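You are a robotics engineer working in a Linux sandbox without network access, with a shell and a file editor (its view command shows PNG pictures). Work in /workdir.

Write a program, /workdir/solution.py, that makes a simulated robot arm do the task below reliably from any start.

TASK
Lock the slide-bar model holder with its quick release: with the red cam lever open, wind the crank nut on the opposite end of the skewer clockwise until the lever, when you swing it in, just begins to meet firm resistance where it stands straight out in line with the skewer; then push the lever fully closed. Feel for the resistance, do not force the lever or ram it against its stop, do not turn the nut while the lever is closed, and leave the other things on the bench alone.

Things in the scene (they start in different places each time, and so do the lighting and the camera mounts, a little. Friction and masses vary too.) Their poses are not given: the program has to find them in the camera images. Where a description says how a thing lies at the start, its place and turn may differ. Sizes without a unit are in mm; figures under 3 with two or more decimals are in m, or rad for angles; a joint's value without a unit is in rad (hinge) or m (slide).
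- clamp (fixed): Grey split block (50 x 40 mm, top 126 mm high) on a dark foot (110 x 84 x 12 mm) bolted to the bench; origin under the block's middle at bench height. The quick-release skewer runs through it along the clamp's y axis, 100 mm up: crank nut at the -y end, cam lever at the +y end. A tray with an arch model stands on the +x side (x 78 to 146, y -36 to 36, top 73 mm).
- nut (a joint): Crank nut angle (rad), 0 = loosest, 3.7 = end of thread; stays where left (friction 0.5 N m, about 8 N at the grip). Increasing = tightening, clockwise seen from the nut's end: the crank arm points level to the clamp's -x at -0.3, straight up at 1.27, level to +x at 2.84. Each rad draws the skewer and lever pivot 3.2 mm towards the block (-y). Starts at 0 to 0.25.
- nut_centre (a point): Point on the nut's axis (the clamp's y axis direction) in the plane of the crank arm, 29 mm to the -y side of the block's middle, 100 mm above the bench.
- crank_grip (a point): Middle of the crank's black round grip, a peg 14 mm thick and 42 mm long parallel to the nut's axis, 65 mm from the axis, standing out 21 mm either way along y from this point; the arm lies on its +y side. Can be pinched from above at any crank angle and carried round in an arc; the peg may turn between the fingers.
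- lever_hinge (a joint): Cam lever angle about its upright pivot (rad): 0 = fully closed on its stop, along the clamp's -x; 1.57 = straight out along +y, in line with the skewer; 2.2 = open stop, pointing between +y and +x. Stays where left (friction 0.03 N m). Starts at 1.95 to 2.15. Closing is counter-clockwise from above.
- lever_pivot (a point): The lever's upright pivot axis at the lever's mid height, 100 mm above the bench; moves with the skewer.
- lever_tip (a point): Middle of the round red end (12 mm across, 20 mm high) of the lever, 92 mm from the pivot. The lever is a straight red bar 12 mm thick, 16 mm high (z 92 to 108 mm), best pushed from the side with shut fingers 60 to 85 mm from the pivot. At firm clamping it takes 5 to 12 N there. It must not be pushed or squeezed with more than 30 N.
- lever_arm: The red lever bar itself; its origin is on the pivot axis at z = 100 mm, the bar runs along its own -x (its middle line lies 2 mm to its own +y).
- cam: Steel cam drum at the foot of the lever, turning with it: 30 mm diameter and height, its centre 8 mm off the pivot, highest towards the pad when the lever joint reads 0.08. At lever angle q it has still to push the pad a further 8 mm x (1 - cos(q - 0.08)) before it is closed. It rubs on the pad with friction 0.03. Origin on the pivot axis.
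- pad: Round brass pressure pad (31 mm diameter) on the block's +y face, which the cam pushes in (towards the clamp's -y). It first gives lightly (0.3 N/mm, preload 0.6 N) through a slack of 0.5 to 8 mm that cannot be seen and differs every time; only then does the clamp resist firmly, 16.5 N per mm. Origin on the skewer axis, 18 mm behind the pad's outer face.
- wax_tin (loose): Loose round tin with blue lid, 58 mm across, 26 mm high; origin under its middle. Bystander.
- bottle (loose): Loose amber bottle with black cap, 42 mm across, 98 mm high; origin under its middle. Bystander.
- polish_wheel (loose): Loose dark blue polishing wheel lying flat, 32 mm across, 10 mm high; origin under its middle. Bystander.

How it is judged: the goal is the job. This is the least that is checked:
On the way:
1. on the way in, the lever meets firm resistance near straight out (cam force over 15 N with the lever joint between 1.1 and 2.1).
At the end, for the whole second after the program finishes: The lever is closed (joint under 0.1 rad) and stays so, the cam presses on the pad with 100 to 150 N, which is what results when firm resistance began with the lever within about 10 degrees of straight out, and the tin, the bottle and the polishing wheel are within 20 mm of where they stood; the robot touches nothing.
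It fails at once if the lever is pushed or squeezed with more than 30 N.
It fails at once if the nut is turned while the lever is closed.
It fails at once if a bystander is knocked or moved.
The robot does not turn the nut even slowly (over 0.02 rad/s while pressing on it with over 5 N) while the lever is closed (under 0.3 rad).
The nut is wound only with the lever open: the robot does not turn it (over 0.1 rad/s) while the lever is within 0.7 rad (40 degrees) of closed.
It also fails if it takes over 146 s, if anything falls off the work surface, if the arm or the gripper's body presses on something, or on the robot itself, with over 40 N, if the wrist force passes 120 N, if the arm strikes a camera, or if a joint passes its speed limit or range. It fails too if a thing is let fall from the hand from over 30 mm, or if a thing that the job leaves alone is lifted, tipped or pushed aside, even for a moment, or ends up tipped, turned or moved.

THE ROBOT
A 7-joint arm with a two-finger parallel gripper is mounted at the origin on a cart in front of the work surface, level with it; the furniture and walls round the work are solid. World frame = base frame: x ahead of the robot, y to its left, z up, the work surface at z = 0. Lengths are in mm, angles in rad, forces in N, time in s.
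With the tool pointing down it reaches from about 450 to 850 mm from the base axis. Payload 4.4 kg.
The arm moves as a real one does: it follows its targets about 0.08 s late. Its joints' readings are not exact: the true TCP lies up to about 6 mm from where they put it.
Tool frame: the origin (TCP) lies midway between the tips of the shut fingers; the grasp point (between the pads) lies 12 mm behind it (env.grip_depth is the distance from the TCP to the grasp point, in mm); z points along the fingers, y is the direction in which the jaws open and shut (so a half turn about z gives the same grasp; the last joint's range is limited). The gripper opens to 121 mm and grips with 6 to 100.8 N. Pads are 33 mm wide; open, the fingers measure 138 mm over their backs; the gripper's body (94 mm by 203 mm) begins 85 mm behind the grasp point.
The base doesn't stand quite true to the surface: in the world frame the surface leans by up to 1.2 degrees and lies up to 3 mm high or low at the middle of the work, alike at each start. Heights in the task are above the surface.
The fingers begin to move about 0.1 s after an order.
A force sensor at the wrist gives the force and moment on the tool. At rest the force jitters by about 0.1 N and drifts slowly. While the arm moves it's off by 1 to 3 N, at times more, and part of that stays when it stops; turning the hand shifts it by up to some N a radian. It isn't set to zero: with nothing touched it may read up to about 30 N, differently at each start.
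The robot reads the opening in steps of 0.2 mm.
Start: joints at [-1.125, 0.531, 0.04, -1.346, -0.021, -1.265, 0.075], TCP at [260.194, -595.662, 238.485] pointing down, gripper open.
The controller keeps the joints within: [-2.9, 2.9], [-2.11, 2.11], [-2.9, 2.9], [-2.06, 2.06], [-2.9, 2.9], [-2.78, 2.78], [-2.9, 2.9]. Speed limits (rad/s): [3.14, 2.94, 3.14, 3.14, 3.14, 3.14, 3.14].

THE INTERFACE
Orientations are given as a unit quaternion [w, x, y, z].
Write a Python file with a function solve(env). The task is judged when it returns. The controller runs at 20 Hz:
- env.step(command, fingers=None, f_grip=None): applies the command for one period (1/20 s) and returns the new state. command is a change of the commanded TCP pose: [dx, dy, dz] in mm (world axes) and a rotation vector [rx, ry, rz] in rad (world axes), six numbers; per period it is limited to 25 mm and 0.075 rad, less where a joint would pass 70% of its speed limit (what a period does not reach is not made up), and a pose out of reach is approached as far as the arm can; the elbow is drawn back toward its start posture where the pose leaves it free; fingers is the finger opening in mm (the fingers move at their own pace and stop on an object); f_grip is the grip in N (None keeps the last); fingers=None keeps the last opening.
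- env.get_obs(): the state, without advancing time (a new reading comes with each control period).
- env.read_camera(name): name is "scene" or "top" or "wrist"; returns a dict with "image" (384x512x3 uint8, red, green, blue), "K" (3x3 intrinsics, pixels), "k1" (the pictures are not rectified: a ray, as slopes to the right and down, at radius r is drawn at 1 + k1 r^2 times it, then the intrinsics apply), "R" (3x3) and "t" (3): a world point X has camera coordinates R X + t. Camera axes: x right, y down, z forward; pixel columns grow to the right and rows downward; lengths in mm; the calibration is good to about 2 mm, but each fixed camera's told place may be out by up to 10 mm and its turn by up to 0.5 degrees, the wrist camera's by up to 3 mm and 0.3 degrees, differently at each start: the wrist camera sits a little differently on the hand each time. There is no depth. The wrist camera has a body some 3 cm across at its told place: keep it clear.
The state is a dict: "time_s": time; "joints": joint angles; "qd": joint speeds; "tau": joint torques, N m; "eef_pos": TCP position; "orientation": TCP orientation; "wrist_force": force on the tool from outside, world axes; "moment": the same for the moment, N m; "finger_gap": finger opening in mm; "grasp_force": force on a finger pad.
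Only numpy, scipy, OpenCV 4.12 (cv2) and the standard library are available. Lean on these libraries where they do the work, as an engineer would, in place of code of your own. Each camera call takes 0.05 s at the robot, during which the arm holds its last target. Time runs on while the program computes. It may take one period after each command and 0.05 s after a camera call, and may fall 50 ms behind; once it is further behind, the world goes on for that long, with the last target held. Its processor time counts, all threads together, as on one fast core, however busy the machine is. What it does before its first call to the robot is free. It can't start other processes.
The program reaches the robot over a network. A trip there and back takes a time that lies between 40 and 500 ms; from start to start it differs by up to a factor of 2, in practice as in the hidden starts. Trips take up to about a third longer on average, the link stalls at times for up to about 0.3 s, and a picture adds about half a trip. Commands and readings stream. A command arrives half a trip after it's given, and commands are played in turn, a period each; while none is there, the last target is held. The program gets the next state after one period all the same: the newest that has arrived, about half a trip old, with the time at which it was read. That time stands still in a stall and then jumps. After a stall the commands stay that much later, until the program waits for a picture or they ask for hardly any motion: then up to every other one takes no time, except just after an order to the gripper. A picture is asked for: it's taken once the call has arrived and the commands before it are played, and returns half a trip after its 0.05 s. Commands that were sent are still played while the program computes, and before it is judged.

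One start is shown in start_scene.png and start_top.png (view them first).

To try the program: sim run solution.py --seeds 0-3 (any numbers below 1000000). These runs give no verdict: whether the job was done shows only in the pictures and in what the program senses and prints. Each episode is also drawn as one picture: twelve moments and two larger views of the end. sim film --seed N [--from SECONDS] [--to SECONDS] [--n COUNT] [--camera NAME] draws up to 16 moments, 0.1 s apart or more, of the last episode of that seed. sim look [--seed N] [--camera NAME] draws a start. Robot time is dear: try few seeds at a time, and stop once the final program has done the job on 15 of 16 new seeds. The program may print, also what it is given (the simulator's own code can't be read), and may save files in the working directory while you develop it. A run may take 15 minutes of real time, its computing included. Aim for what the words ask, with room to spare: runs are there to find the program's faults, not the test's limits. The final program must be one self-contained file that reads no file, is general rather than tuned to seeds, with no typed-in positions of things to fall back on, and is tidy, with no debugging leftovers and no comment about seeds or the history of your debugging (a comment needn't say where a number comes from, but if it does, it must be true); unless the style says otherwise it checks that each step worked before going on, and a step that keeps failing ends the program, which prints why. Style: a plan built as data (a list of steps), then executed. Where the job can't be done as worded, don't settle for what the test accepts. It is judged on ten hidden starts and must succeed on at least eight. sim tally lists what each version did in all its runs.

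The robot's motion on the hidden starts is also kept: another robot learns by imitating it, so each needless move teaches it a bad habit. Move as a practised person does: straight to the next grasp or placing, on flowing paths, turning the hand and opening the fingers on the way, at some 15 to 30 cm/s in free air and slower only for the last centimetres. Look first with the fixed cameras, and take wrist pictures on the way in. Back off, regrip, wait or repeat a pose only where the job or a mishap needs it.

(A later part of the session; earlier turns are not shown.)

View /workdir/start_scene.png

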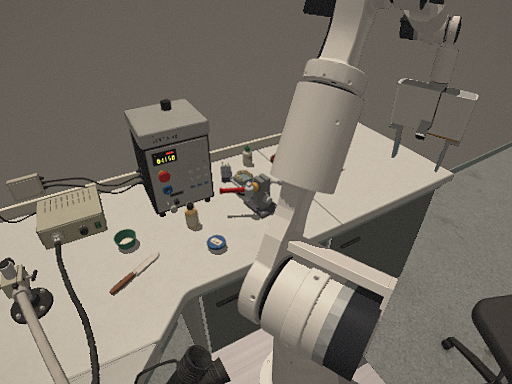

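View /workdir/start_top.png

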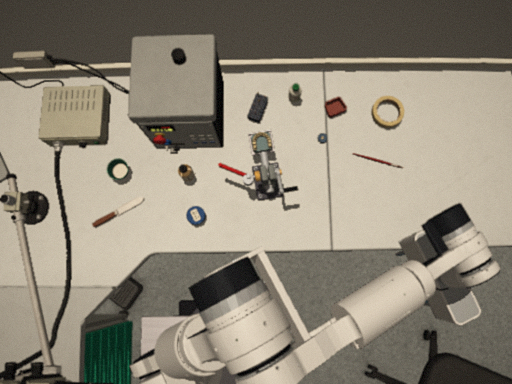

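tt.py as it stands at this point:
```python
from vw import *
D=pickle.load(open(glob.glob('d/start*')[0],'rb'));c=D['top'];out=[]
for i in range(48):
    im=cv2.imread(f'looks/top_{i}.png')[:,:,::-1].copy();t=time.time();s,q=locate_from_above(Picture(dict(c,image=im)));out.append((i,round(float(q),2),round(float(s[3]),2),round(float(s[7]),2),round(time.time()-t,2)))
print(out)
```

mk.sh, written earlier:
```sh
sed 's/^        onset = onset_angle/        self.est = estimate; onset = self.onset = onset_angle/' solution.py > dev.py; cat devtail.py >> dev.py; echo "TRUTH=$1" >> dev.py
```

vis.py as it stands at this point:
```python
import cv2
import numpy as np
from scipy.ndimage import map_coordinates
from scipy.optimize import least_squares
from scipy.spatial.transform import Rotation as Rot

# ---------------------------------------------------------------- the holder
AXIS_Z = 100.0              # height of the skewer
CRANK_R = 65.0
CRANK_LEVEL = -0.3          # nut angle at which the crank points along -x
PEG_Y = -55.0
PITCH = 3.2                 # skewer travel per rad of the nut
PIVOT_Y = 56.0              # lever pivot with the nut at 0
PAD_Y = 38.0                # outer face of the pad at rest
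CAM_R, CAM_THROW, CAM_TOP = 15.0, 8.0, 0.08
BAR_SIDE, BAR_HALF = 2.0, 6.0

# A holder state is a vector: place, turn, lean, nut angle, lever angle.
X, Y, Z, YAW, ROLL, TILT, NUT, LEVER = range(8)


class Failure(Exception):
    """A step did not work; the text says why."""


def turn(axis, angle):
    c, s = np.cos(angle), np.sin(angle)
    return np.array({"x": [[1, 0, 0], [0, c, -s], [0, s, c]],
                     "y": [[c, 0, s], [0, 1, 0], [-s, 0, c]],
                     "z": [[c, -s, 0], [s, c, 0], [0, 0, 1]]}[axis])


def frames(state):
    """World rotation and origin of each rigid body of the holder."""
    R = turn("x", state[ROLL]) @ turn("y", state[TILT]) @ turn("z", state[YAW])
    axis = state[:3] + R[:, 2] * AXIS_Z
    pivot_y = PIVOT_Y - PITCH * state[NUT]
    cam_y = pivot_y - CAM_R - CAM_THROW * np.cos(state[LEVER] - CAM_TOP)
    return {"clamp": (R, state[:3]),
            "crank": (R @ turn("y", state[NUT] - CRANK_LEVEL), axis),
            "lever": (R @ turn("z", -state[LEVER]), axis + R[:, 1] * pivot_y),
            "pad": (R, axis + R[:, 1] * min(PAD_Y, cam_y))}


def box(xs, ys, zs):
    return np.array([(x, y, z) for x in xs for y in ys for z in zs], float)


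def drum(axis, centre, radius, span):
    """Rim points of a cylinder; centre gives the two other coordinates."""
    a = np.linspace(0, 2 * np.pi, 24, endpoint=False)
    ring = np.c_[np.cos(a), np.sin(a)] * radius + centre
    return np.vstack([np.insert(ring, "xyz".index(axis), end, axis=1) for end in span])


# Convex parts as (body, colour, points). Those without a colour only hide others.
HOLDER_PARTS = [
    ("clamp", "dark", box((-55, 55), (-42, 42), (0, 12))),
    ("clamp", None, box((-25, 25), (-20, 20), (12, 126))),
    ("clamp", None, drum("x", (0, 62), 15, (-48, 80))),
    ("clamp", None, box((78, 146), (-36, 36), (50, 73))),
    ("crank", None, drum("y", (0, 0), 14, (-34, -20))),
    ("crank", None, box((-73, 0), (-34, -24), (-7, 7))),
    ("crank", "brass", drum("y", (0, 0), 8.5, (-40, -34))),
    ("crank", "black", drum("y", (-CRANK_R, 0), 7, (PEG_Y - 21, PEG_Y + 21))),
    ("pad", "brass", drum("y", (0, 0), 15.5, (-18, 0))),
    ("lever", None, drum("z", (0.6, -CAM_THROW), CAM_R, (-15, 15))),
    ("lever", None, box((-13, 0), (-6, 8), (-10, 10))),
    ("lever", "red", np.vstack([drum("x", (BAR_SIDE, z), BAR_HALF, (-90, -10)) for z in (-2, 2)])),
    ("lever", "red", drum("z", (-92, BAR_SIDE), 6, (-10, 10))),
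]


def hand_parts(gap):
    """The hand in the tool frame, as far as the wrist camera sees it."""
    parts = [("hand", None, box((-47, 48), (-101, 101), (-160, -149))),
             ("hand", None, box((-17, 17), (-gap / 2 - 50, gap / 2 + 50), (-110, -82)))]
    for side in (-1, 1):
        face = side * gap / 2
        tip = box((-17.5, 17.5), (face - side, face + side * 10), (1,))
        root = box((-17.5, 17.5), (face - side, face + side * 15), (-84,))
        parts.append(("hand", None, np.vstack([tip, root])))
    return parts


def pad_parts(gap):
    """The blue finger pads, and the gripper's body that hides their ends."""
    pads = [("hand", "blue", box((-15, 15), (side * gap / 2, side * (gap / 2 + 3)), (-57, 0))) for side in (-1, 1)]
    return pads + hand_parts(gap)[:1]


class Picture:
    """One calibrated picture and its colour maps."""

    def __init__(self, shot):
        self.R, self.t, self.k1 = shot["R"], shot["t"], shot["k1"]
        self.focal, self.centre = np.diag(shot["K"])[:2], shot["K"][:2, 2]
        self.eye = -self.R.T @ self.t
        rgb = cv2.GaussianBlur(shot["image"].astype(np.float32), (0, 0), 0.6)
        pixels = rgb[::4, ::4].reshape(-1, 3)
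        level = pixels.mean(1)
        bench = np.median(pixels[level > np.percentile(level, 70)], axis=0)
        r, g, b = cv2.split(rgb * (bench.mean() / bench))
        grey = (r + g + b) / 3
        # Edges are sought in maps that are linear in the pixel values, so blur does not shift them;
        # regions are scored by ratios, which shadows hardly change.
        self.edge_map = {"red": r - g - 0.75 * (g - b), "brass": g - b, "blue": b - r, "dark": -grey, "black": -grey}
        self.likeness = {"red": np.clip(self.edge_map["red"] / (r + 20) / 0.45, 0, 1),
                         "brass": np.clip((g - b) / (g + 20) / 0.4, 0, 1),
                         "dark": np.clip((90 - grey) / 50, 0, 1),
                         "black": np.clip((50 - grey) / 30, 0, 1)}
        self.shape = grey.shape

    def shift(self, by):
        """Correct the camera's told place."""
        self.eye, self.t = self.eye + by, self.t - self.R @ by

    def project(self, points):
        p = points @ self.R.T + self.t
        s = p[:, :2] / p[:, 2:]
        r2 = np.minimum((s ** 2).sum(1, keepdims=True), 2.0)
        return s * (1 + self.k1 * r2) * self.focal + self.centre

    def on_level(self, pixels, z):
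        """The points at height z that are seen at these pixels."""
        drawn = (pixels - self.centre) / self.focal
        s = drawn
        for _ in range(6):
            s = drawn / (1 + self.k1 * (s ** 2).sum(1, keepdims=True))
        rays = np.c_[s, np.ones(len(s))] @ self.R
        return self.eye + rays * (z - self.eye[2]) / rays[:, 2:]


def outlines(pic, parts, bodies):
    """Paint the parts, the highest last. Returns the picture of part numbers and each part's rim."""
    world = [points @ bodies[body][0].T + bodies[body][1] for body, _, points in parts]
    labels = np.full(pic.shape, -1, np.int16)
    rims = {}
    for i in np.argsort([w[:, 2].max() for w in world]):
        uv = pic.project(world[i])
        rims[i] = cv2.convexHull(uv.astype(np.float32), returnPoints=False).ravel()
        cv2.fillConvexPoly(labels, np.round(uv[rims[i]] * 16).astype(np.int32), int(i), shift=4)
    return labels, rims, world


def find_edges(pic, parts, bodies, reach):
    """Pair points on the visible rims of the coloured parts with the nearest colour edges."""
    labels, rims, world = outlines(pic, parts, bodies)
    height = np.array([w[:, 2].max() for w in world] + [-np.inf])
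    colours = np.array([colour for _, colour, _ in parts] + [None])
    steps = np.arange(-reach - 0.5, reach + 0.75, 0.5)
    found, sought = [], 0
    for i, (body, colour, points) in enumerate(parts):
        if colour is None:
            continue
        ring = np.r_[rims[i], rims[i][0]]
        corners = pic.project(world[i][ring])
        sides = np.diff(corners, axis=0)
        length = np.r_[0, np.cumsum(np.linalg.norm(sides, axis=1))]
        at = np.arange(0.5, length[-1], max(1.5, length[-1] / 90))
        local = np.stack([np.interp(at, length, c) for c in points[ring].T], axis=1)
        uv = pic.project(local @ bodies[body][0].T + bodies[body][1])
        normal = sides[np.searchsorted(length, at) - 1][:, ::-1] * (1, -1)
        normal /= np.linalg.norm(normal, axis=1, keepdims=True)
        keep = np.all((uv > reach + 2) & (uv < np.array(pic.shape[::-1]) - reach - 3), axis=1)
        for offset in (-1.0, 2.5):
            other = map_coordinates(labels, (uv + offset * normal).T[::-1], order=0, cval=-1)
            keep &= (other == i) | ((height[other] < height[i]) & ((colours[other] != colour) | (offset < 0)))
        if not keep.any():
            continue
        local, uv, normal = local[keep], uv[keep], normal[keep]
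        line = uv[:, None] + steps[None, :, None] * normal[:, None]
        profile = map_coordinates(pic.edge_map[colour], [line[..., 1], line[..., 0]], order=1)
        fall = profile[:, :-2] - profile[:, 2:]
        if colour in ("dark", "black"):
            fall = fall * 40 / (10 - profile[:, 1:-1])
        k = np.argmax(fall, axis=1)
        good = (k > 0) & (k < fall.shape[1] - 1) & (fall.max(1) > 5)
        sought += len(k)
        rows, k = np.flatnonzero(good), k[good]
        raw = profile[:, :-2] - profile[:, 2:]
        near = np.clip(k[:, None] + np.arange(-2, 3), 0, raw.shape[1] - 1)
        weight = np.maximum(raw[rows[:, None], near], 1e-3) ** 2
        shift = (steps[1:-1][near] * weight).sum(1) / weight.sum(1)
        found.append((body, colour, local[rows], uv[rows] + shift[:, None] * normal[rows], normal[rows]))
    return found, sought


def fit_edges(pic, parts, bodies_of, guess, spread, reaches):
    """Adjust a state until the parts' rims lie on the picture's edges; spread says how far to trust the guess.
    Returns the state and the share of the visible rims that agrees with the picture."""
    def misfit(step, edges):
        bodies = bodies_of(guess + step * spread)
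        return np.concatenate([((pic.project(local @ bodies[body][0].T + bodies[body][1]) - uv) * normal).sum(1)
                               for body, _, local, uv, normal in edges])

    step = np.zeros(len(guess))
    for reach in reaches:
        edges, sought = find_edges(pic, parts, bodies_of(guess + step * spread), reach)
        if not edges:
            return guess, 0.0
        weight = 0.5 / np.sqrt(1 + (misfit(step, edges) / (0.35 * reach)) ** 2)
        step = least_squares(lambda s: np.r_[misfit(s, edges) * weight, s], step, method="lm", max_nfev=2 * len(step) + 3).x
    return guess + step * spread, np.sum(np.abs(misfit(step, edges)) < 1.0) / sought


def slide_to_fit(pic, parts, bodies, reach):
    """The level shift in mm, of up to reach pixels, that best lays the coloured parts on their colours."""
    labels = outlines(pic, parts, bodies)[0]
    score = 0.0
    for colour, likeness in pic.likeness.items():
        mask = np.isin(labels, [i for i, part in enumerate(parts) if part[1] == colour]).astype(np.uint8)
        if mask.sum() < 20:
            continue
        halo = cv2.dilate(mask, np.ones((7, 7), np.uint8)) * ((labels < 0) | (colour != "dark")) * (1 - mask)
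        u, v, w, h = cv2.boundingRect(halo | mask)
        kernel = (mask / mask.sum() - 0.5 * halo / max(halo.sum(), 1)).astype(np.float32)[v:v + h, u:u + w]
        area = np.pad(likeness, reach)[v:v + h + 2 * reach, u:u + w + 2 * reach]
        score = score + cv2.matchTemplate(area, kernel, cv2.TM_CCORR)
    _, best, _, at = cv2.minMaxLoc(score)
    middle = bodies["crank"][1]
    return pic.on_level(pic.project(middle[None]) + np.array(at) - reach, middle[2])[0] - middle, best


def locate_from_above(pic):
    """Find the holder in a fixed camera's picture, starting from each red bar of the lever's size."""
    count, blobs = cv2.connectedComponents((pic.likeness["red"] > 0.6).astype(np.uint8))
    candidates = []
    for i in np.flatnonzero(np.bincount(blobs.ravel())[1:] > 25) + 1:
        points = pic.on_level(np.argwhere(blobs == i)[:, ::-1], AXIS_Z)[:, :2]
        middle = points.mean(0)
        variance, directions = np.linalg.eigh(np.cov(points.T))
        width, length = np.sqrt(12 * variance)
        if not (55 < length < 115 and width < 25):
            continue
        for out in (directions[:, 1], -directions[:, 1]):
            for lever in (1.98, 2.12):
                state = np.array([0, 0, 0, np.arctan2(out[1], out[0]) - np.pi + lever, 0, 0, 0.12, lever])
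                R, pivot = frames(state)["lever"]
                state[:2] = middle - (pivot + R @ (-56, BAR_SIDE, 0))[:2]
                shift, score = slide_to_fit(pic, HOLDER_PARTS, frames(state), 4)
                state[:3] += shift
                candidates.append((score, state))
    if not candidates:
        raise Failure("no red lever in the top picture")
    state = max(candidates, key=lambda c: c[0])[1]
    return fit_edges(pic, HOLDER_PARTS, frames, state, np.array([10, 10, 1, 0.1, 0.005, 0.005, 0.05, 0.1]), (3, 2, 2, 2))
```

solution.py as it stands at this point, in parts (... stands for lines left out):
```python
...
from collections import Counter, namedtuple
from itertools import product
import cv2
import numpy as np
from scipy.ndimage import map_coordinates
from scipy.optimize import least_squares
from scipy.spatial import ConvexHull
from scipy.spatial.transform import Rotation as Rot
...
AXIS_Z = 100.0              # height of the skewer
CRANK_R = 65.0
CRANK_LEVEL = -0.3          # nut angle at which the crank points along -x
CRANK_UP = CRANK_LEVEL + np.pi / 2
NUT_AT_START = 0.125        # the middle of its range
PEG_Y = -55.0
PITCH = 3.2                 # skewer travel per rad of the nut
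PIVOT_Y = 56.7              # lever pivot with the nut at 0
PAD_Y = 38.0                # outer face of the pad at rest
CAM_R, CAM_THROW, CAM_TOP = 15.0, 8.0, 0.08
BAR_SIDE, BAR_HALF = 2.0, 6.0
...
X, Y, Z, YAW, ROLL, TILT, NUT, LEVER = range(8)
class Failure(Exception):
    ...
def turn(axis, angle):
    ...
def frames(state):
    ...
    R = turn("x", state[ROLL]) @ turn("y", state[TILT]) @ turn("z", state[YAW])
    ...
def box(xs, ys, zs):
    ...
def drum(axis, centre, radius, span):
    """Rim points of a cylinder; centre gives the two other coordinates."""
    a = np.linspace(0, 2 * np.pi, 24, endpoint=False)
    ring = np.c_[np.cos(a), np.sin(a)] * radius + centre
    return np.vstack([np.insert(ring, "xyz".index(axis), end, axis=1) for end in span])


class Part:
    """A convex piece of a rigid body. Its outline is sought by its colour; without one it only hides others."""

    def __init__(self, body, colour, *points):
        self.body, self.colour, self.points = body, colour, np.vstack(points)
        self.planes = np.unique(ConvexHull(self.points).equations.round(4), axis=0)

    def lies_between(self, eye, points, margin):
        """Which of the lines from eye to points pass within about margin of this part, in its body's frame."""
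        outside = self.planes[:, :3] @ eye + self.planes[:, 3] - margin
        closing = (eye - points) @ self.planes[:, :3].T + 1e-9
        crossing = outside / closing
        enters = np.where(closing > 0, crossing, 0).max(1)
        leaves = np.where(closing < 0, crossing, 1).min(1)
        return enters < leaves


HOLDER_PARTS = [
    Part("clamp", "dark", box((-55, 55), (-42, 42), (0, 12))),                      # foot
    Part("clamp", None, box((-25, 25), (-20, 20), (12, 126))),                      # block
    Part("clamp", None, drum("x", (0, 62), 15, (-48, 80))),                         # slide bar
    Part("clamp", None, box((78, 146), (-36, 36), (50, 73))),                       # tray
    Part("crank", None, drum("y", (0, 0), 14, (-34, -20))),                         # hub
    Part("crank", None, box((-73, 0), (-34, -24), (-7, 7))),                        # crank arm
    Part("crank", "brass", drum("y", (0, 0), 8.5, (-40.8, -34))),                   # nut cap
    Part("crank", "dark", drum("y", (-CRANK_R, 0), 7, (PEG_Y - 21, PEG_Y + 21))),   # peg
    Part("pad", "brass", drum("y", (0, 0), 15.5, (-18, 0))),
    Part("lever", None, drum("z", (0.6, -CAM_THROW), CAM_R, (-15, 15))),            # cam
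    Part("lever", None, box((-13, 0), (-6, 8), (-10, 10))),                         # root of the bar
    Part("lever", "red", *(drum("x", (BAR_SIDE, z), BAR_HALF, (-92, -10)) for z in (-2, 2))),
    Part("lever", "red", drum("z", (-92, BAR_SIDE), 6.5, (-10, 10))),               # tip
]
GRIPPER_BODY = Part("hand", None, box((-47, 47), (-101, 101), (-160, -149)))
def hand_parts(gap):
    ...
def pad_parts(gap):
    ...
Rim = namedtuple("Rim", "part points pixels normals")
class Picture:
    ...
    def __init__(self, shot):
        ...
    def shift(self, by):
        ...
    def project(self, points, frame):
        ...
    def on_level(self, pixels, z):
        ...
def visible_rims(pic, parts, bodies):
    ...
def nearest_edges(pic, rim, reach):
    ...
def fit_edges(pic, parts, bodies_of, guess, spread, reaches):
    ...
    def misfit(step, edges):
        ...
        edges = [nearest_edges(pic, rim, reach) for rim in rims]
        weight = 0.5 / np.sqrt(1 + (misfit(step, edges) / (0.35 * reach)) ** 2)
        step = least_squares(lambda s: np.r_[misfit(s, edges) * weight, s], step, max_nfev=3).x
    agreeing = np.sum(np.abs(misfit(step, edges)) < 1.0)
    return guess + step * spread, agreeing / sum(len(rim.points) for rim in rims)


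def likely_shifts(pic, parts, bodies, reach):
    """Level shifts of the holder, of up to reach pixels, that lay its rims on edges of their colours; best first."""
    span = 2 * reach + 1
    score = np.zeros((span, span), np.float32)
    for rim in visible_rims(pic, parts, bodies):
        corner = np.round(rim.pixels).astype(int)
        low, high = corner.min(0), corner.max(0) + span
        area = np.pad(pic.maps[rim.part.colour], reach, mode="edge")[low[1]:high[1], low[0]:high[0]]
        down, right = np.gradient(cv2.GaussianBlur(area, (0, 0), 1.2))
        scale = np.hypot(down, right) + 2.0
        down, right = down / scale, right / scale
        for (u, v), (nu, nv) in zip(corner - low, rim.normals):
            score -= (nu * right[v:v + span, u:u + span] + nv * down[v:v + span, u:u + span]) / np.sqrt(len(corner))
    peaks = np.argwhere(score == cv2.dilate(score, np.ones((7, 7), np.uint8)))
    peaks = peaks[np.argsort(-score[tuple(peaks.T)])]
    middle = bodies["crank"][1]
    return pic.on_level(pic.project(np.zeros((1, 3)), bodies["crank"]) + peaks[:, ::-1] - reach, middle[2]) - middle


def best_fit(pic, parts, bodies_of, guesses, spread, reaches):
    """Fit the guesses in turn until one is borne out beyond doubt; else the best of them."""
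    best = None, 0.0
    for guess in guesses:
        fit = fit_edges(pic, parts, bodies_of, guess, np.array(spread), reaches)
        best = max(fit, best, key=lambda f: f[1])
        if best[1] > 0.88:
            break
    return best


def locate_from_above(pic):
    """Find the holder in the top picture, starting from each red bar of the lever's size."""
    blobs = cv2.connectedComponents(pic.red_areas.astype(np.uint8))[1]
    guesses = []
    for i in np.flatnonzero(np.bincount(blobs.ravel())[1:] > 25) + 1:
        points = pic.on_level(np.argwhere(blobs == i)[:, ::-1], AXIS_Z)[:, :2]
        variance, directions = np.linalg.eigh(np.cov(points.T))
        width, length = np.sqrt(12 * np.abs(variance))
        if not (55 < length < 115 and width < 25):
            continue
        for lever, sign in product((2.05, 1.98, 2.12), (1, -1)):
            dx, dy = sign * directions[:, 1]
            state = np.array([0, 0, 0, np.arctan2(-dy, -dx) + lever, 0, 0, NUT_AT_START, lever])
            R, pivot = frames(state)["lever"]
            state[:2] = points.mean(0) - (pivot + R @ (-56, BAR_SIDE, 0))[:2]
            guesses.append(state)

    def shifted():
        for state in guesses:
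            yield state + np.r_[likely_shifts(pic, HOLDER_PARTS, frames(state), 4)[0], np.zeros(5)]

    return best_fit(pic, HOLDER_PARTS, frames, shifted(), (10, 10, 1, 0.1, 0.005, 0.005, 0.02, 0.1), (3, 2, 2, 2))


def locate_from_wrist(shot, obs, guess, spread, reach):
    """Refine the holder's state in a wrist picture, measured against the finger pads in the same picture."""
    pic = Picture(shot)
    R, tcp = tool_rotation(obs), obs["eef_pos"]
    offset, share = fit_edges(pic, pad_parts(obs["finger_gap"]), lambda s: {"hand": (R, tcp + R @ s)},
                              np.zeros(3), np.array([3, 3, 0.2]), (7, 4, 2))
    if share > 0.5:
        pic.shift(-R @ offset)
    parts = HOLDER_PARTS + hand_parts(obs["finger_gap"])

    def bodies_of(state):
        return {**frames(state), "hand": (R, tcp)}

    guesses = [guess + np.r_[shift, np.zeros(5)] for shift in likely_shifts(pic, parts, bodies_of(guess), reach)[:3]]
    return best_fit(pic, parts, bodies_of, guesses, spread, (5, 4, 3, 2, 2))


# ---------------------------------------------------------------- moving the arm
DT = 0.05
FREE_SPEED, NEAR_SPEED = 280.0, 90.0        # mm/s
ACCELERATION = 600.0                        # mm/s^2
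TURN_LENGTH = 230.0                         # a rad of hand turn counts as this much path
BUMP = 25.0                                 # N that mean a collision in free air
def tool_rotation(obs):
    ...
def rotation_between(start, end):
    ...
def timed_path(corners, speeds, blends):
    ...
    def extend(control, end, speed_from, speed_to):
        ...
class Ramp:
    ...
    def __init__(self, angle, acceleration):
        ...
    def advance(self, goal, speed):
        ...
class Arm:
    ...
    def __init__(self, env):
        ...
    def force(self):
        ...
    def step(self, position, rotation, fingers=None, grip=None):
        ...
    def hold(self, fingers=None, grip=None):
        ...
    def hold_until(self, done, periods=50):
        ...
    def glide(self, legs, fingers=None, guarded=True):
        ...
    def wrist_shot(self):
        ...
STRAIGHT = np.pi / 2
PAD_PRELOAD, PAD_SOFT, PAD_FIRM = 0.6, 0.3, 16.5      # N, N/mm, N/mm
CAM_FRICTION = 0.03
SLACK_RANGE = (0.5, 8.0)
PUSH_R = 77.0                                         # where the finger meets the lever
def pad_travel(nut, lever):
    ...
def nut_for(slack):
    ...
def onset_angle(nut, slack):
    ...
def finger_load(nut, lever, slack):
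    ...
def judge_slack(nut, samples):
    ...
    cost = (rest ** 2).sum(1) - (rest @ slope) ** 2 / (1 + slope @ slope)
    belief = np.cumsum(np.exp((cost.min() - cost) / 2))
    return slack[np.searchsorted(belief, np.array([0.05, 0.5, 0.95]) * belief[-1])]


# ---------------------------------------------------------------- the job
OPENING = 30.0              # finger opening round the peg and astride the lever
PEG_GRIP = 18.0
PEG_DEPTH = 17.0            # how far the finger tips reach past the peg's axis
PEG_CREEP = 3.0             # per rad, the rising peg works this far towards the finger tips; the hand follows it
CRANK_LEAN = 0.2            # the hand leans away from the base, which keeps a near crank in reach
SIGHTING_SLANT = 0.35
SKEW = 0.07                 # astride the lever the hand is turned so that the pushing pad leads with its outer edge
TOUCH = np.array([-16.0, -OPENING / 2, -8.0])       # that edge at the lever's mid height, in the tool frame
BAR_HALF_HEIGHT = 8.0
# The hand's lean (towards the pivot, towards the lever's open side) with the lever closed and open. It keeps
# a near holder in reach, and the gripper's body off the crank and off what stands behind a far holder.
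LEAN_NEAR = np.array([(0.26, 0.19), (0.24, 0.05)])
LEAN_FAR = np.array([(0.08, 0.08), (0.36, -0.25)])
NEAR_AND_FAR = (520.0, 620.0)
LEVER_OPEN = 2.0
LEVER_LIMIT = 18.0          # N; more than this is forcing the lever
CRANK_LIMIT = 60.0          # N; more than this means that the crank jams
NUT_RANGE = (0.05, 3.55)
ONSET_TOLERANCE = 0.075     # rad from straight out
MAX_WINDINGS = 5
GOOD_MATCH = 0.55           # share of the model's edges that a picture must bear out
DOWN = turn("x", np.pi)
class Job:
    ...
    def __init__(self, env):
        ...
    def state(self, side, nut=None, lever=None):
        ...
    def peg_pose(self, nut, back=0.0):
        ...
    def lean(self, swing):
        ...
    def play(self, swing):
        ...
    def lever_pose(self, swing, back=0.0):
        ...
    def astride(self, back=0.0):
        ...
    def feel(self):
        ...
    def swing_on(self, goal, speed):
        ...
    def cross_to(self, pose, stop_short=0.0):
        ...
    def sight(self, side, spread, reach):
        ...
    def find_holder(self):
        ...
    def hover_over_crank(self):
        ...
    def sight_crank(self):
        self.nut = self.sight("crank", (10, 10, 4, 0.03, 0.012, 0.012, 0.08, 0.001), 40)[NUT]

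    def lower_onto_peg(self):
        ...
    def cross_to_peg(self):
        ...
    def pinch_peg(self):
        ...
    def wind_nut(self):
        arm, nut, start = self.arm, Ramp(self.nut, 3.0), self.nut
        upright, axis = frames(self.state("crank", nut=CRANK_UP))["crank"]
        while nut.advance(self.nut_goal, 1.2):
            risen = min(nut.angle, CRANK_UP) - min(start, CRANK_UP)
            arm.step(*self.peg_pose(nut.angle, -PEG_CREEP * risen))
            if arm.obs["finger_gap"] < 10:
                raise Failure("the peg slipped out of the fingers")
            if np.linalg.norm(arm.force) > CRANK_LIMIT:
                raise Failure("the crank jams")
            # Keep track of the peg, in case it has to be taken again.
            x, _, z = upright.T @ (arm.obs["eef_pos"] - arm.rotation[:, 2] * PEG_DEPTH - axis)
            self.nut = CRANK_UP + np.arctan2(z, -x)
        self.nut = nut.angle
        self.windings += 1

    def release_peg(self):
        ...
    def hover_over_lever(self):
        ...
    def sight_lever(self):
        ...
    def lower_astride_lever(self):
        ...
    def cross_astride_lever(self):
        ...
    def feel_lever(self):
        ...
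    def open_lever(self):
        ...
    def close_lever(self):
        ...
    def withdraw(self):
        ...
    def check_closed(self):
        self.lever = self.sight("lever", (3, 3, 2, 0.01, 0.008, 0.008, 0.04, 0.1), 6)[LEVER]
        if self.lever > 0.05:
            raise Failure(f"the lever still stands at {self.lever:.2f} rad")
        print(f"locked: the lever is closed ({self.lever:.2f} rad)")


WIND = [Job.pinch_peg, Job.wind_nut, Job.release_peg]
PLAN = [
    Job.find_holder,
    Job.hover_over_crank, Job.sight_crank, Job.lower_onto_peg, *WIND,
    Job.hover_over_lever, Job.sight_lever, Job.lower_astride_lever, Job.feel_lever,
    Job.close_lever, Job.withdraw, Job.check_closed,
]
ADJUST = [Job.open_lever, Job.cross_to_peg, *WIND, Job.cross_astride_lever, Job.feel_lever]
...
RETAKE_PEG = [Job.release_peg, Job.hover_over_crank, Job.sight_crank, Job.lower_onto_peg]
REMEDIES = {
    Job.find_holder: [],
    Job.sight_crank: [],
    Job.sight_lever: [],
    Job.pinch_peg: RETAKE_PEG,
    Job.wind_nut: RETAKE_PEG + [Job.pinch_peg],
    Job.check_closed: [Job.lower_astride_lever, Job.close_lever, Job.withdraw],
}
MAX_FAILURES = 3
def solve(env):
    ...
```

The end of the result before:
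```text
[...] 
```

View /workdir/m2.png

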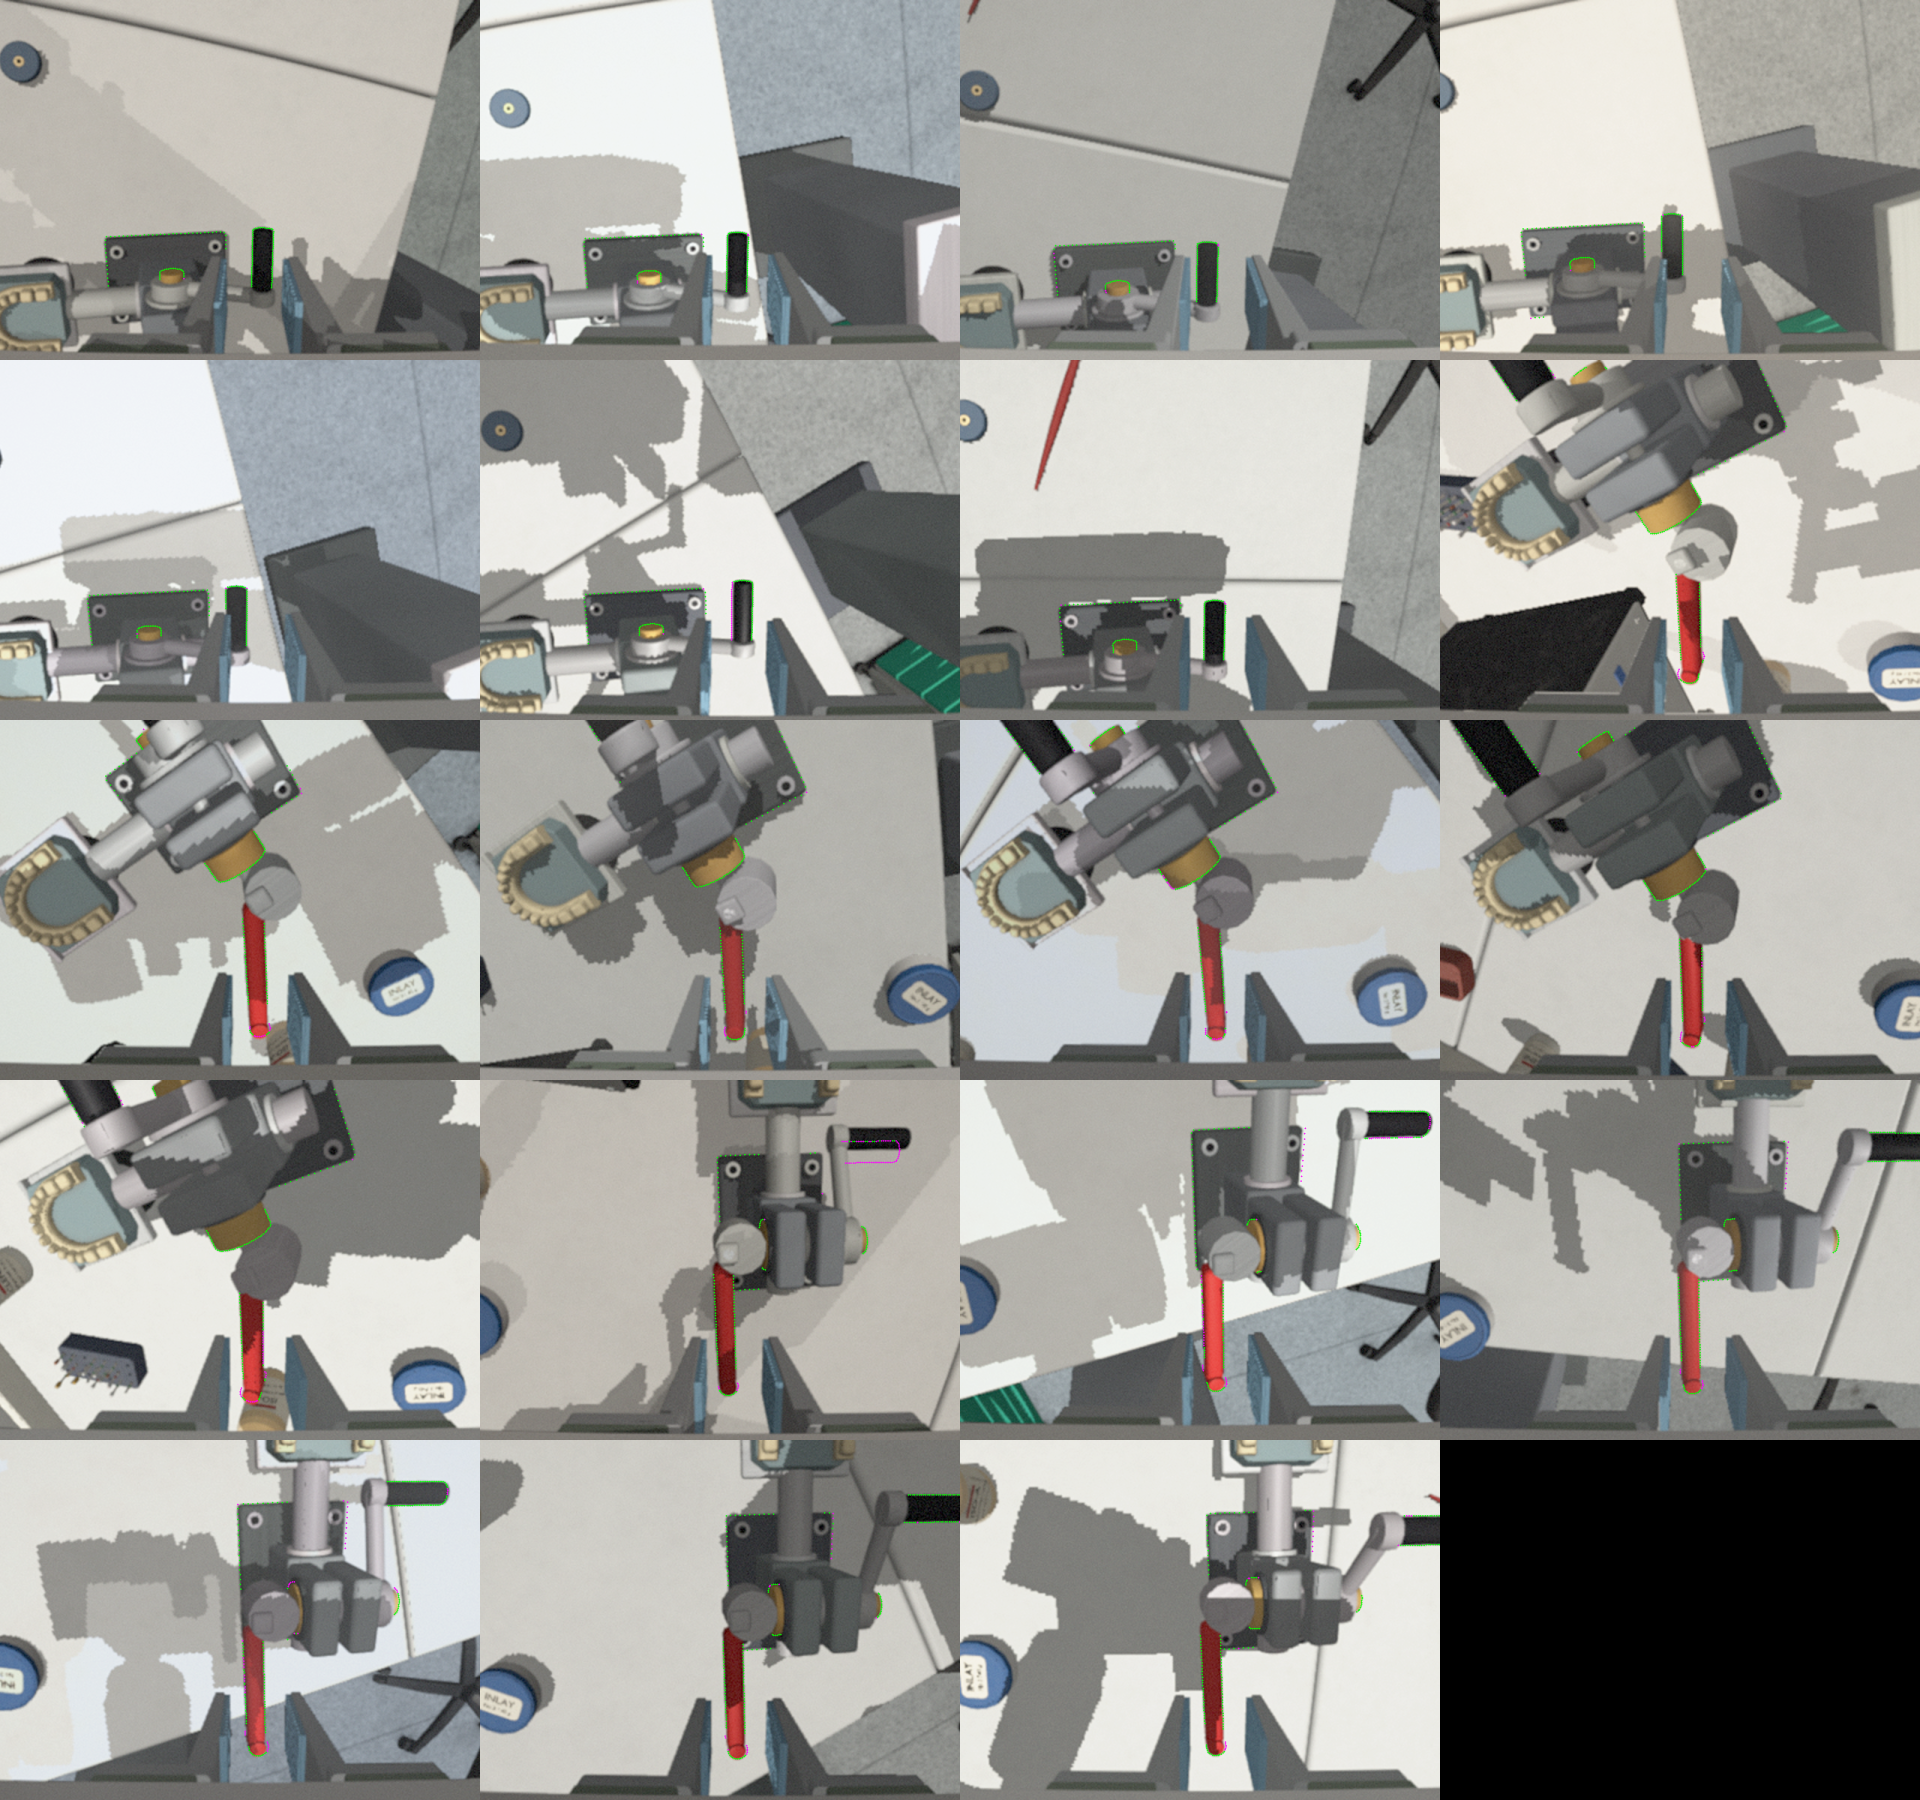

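```bash
cd /workdir; python3 - <<'E'
s=open('solution.py').read()
def rep(a,b):
    global s
    assert a in s,a
    s=s.replace(a,b)
rep('(-92, BAR_SIDE), 6.5, (-10, 10))),  ','(-92, BAR_SIDE), 6, (-10, 10))),    ')
a=s.index('def likely_shifts');b=s.index('    span = 2 * reach')
s=s[:a]+'''def slid_guesses(pic, parts, bodies_of, state, reach):
    """The holder slid level, by up to reach pixels, to where its rims meet edges of their colours.
    Returns the three best places as (score, state)."""
    bodies = bodies_of(state)
'''+s[b:]
a=s.index('    peaks = peaks[np.argsort');b=s.index('def best_fit')
s=s[:a]+'''    peaks = peaks[np.argsort(-score[tuple(peaks.T)])[:3]]
    middle = bodies["crank"][1]
    places = pic.on_level(pic.project(np.zeros((1, 3)), bodies["crank"]) + peaks[:, ::-1] - reach, middle[2])
    return [(score[tuple(peak)], state + np.r_[place - middle, np.zeros(5)]) for peak, place in zip(peaks, places)]


'''+s[b:]
rep('''    """Fit the guesses in turn until one is borne out beyond doubt; else the best of them."""
    best = None, 0.0
    for guess in guesses:''','''    """Fit the likeliest guesses in turn until one is borne out beyond doubt; else the best of them."""
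    best = None, 0.0
    for _, guess in sorted(guesses, key=lambda g: -g[0])[:3]:''')
rep('product((2.05, 1.98, 2.12), (1, -1))','product((2.0, 2.1), (1, -1))')
a=s.index('            guesses.append(state)');b=s.index('def locate_from_wrist')
s=s[:a]+'''            guesses += slid_guesses(pic, HOLDER_PARTS, frames, state, 4)[:1]
    return best_fit(pic, HOLDER_PARTS, frames, guesses, (10, 10, 1, 0.1, 0.005, 0.005, 0.02, 0.1), (3, 2, 2, 2))


'''+s[b:]
rep('''    guesses = [guess + np.r_[shift, np.zeros(5)] for shift in likely_shifts(pic, parts, bodies_of(guess), reach)[:3]]
    return best_fit(pic, parts, bodies_of, guesses, spread, (5, 4, 3, 2, 2))''','''    return best_fit(pic, parts, bodies_of, slid_guesses(pic, parts, bodies_of, guess, reach), spread, (5, 4, 3, 2, 2))''')
rep('''PEG_CREEP = 3.0             # per rad, the rising peg works this far towards the finger tips; the hand follows it
''','''# The peg creeps between the pads as it turns. To make up for it the hand sinks along the fingers: (nut angle, mm).
PEG_CREEP = ((0.0, 1.0, 2.2, 3.7), (0.0, 2.0, 2.0, 9.5))
''')
rep('''            risen = min(nut.angle, CRANK_UP) - min(start, CRANK_UP)
            arm.step(*self.peg_pose(nut.angle, -PEG_CREEP * risen))''','''            arm.step(*self.peg_pose(nut.angle, np.interp(start, *PEG_CREEP) - np.interp(nut.angle, *PEG_CREEP)))''')
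rep('PEG_GRIP = 18.0','PEG_GRIP = 22.0')
rep('(10, 10, 4, 0.03, 0.012, 0.012, 0.08, 0.001)','(10, 10, 4, 0.03, 0.012, 0.012, 0.12, 0.001)')
rep('(3, 3, 2, 0.01, 0.008, 0.008, 0.04, 0.1), 6','(3, 3, 2, 0.01, 0.008, 0.008, 0.1, 0.1), 6')
open('solution.py','w').write(s)
E
python3 tt.py; sh mk.sh False; sim run dev.py --seeds 1-2;  sim run dev.py --seeds 5-6
```

```text
[(0, 0.98, -0.23, 2.11, 0.08), (1, 0.92, -0.19, 1.96, 0.07), (2, 0.81, -0.48, 2.07, 0.13), (3, 0.94, 0.09, 1.97, 0.07), (4, 0.91, -0.17, 2.08, 0.07), (5, 0.88, -0.23, 2.07, 0.1), (6, 0.89, 0.3, 1.97, 0.07), (7, 0.97, 0.17, 2.02, 0.07), (8, 0.91, -0.16, 2.02, 0.09), (9, 0.84, 0.21, 2.02, 0.13), (10, 0.93, -0.3, 2.13, 0.07), (11, 0.88, -0.17, 2.11, 0.13), (12, 0.86, -0.07, 2.13, 0.13), (13, 0.94, -0.06, 2.11, 0.05), (14, 0.93, 0.1, 2.08, 0.07), (15, 0.99, 0.15, 2.13, 0.07), (16, 0.84, 0.47, 2.04, 0.13), (17, 0.99, 0.17, 1.95, 0.07), (18, 0.9, -0.02, 1.99, 0.07), (19, 0.93, 0.05, 2.11, 0.07), (20, 0.97, 0.25, 2.05, 0.05), (21, 0.84, -0.21, 2.06, 0.13), (22, 0.8, 0.14, 2.07, 0.13), (23, 0.88, -0.09, 2.04, 0.07), (24, 0.97, -0.19, 2.09, 0.07), (25, 0.92, -0.19, 1.97, 0.05), (26, 0.96, -0.73, 1.99, 0.07), (27, 0.85, -0.21, 2.12, 0.12), (28, 0.89, 0.28, 2.11, 0.07), (29, 0.91, -0.11, 1.98, 0.07), (30, 0.91, -0.56, 2.09, 0.07), (31, 0.8, 0.33, 2.03, 0.12), (32, 0.93, 0.21, 2.08, 0.07), (33, 0.88, -0.1, 2.03, 0.07), (34, 0.93, 0.12, 2.09, 0.07), (35, 0.95, 0.18, 2.13, 0.05), (36, 0.93, -0.35, 1.99, 0.07), (37, 0.87, -0.27, 1.98, 0.12), (38, 0.98, 0.07, 2.03, 0.07), (39, 0.9, -0.16, 2.08, 0.07), (40, 0.98, -0.46, 2.1, 0.08), (41, 0.93, 0.16, 2.09, 0.05), (42, 0.95, 0.11, 2.05, 0.05), (43, 0.82, -0.33, 2.05, 0.15), (44, 0.92, 0.2, 2.07, 0.07), (45, 0.96, -0.27, 2.1, 0.07), (46, 0.95, 0.27, 2.09, 0.07), (47, 0.97, 0.33, 1.98, 0.07)]
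seed 1: ran (34.31 s, 0.29 s of it while the program computed)
  peaks (forces smoothed over 0.04 s; joint_speed as a share of its limit): {'wrist_N': 51.58, 'joint_speed': 0.29}
  printed:
      0.0 find_holder [ 473.144 -178.513   -0.055   -0.21     0.      -0.       0.125    1.975]
      3.6 sight_crank [ 486.373 -190.567   -1.631   -0.201   -0.011   -0.014    0.103    1.975]
      10.6 sight_lever [ 487.916 -193.004   -0.879   -0.201   -0.01    -0.018    1.268    1.958]
    nut at 1.30 rad: firm resistance begins with the lever at 0.90 rad
    nut at 2.80 rad: firm resistance begins with the lever at 1.55 rad
    locked: the lever is closed (-0.00 rad)
      32.7 check_closed [ 486.356 -191.04    -0.02    -0.197   -0.003   -0.02     2.755   -0.001]
    d/run_2268418.pkl
seed 2: ran (32.26 s, 0.38 s of it while the program computed)
  peaks (forces smoothed over 0.04 s; joint_speed as a share of its limit): {'wrist_N': 51.7, 'joint_speed': 0.35}
  printed:
      0.0 find_holder [ 512.252 -323.439   -0.013   -0.517   -0.      -0.001    0.122    2.075]
      3.0 sight_crank [ 509.353 -325.134   -1.739   -0.51    -0.013   -0.013    0.057    2.075]
      9.8 sight_lever [ 510.754 -328.352    0.856   -0.51    -0.011   -0.014    1.298    2.077]
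    nut at 1.30 rad: firm resistance begins with the lever at 1.13 rad
    nut at 2.35 rad: firm resistance begins with the lever at 1.56 rad
    locked: the lever is closed (-0.00 rad)
      30.6 check_closed [ 509.216 -326.91     0.237   -0.508   -0.009   -0.02     2.327   -0.   ]
    d/run_2268418.pkl
seed 1 drawn, picture: /workdir/pics/film_14_1.png
seed 2 drawn, picture: /workdir/pics/film_14_2.png
2 run
seed 5: ran (32.14 s, 0.33 s of it while the program computed)
  peaks (forces smoothed over 0.04 s; joint_speed as a share of its limit): {'wrist_N': 49.02, 'joint_speed': 0.29}
  printed:
      0.0 find_holder [ 424.469 -345.086   -0.036   -0.251   -0.      -0.001    0.12     2.107]
      2.9 sight_crank [ 432.071 -345.86    -2.893   -0.212   -0.008   -0.012    0.008    2.107]
      9.6 sight_lever [ 433.566 -349.146   -2.145   -0.212   -0.014   -0.012    1.247    2.137]
    nut at 1.30 rad: firm resistance begins with the lever at 1.02 rad
    nut at 2.57 rad: firm resistance begins with the lever at 1.58 rad
    locked: the lever is closed (-0.01 rad)
      30.6 check_closed [ 432.253 -348.084   -1.194   -0.207   -0.009   -0.017    2.532   -0.008]
    d/run_2268618.pkl
seed 6: ran (41.99 s, 0.43 s of it while the program computed)
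  peaks (forces smoothed over 0.04 s; joint_speed as a share of its limit): {'wrist_N': 25.87, 'joint_speed': 0.27}
  printed:
      0.0 find_holder [ 523.219 -242.73    -0.031    0.32    -0.      -0.       0.125    1.98 ]
      3.5 sight_crank [ 526.255 -239.009   -0.127    0.323   -0.01    -0.016    0.133    1.98 ]
      10.7 sight_lever [ 528.808 -242.324    0.535    0.318   -0.015   -0.016    1.295    1.971]
    nut at 1.30 rad: firm resistance begins with the lever at 1.65 rad
    nut at 1.11 rad: firm resistance begins with the lever at 1.65 rad
    nut at 0.93 rad: firm resistance begins with the lever at 1.56 rad
    locked: the lever is closed (0.00 rad)
      40.3 check_closed [ 528.008 -240.079    1.083    0.326   -0.002   -0.018    1.029    0.003]
    d/run_2268669.pkl
seed 5 drawn, picture: /workdir/pics/film_16_5.png
seed 6 drawn, picture: /workdir/pics/film_16_6.png
2 run
```

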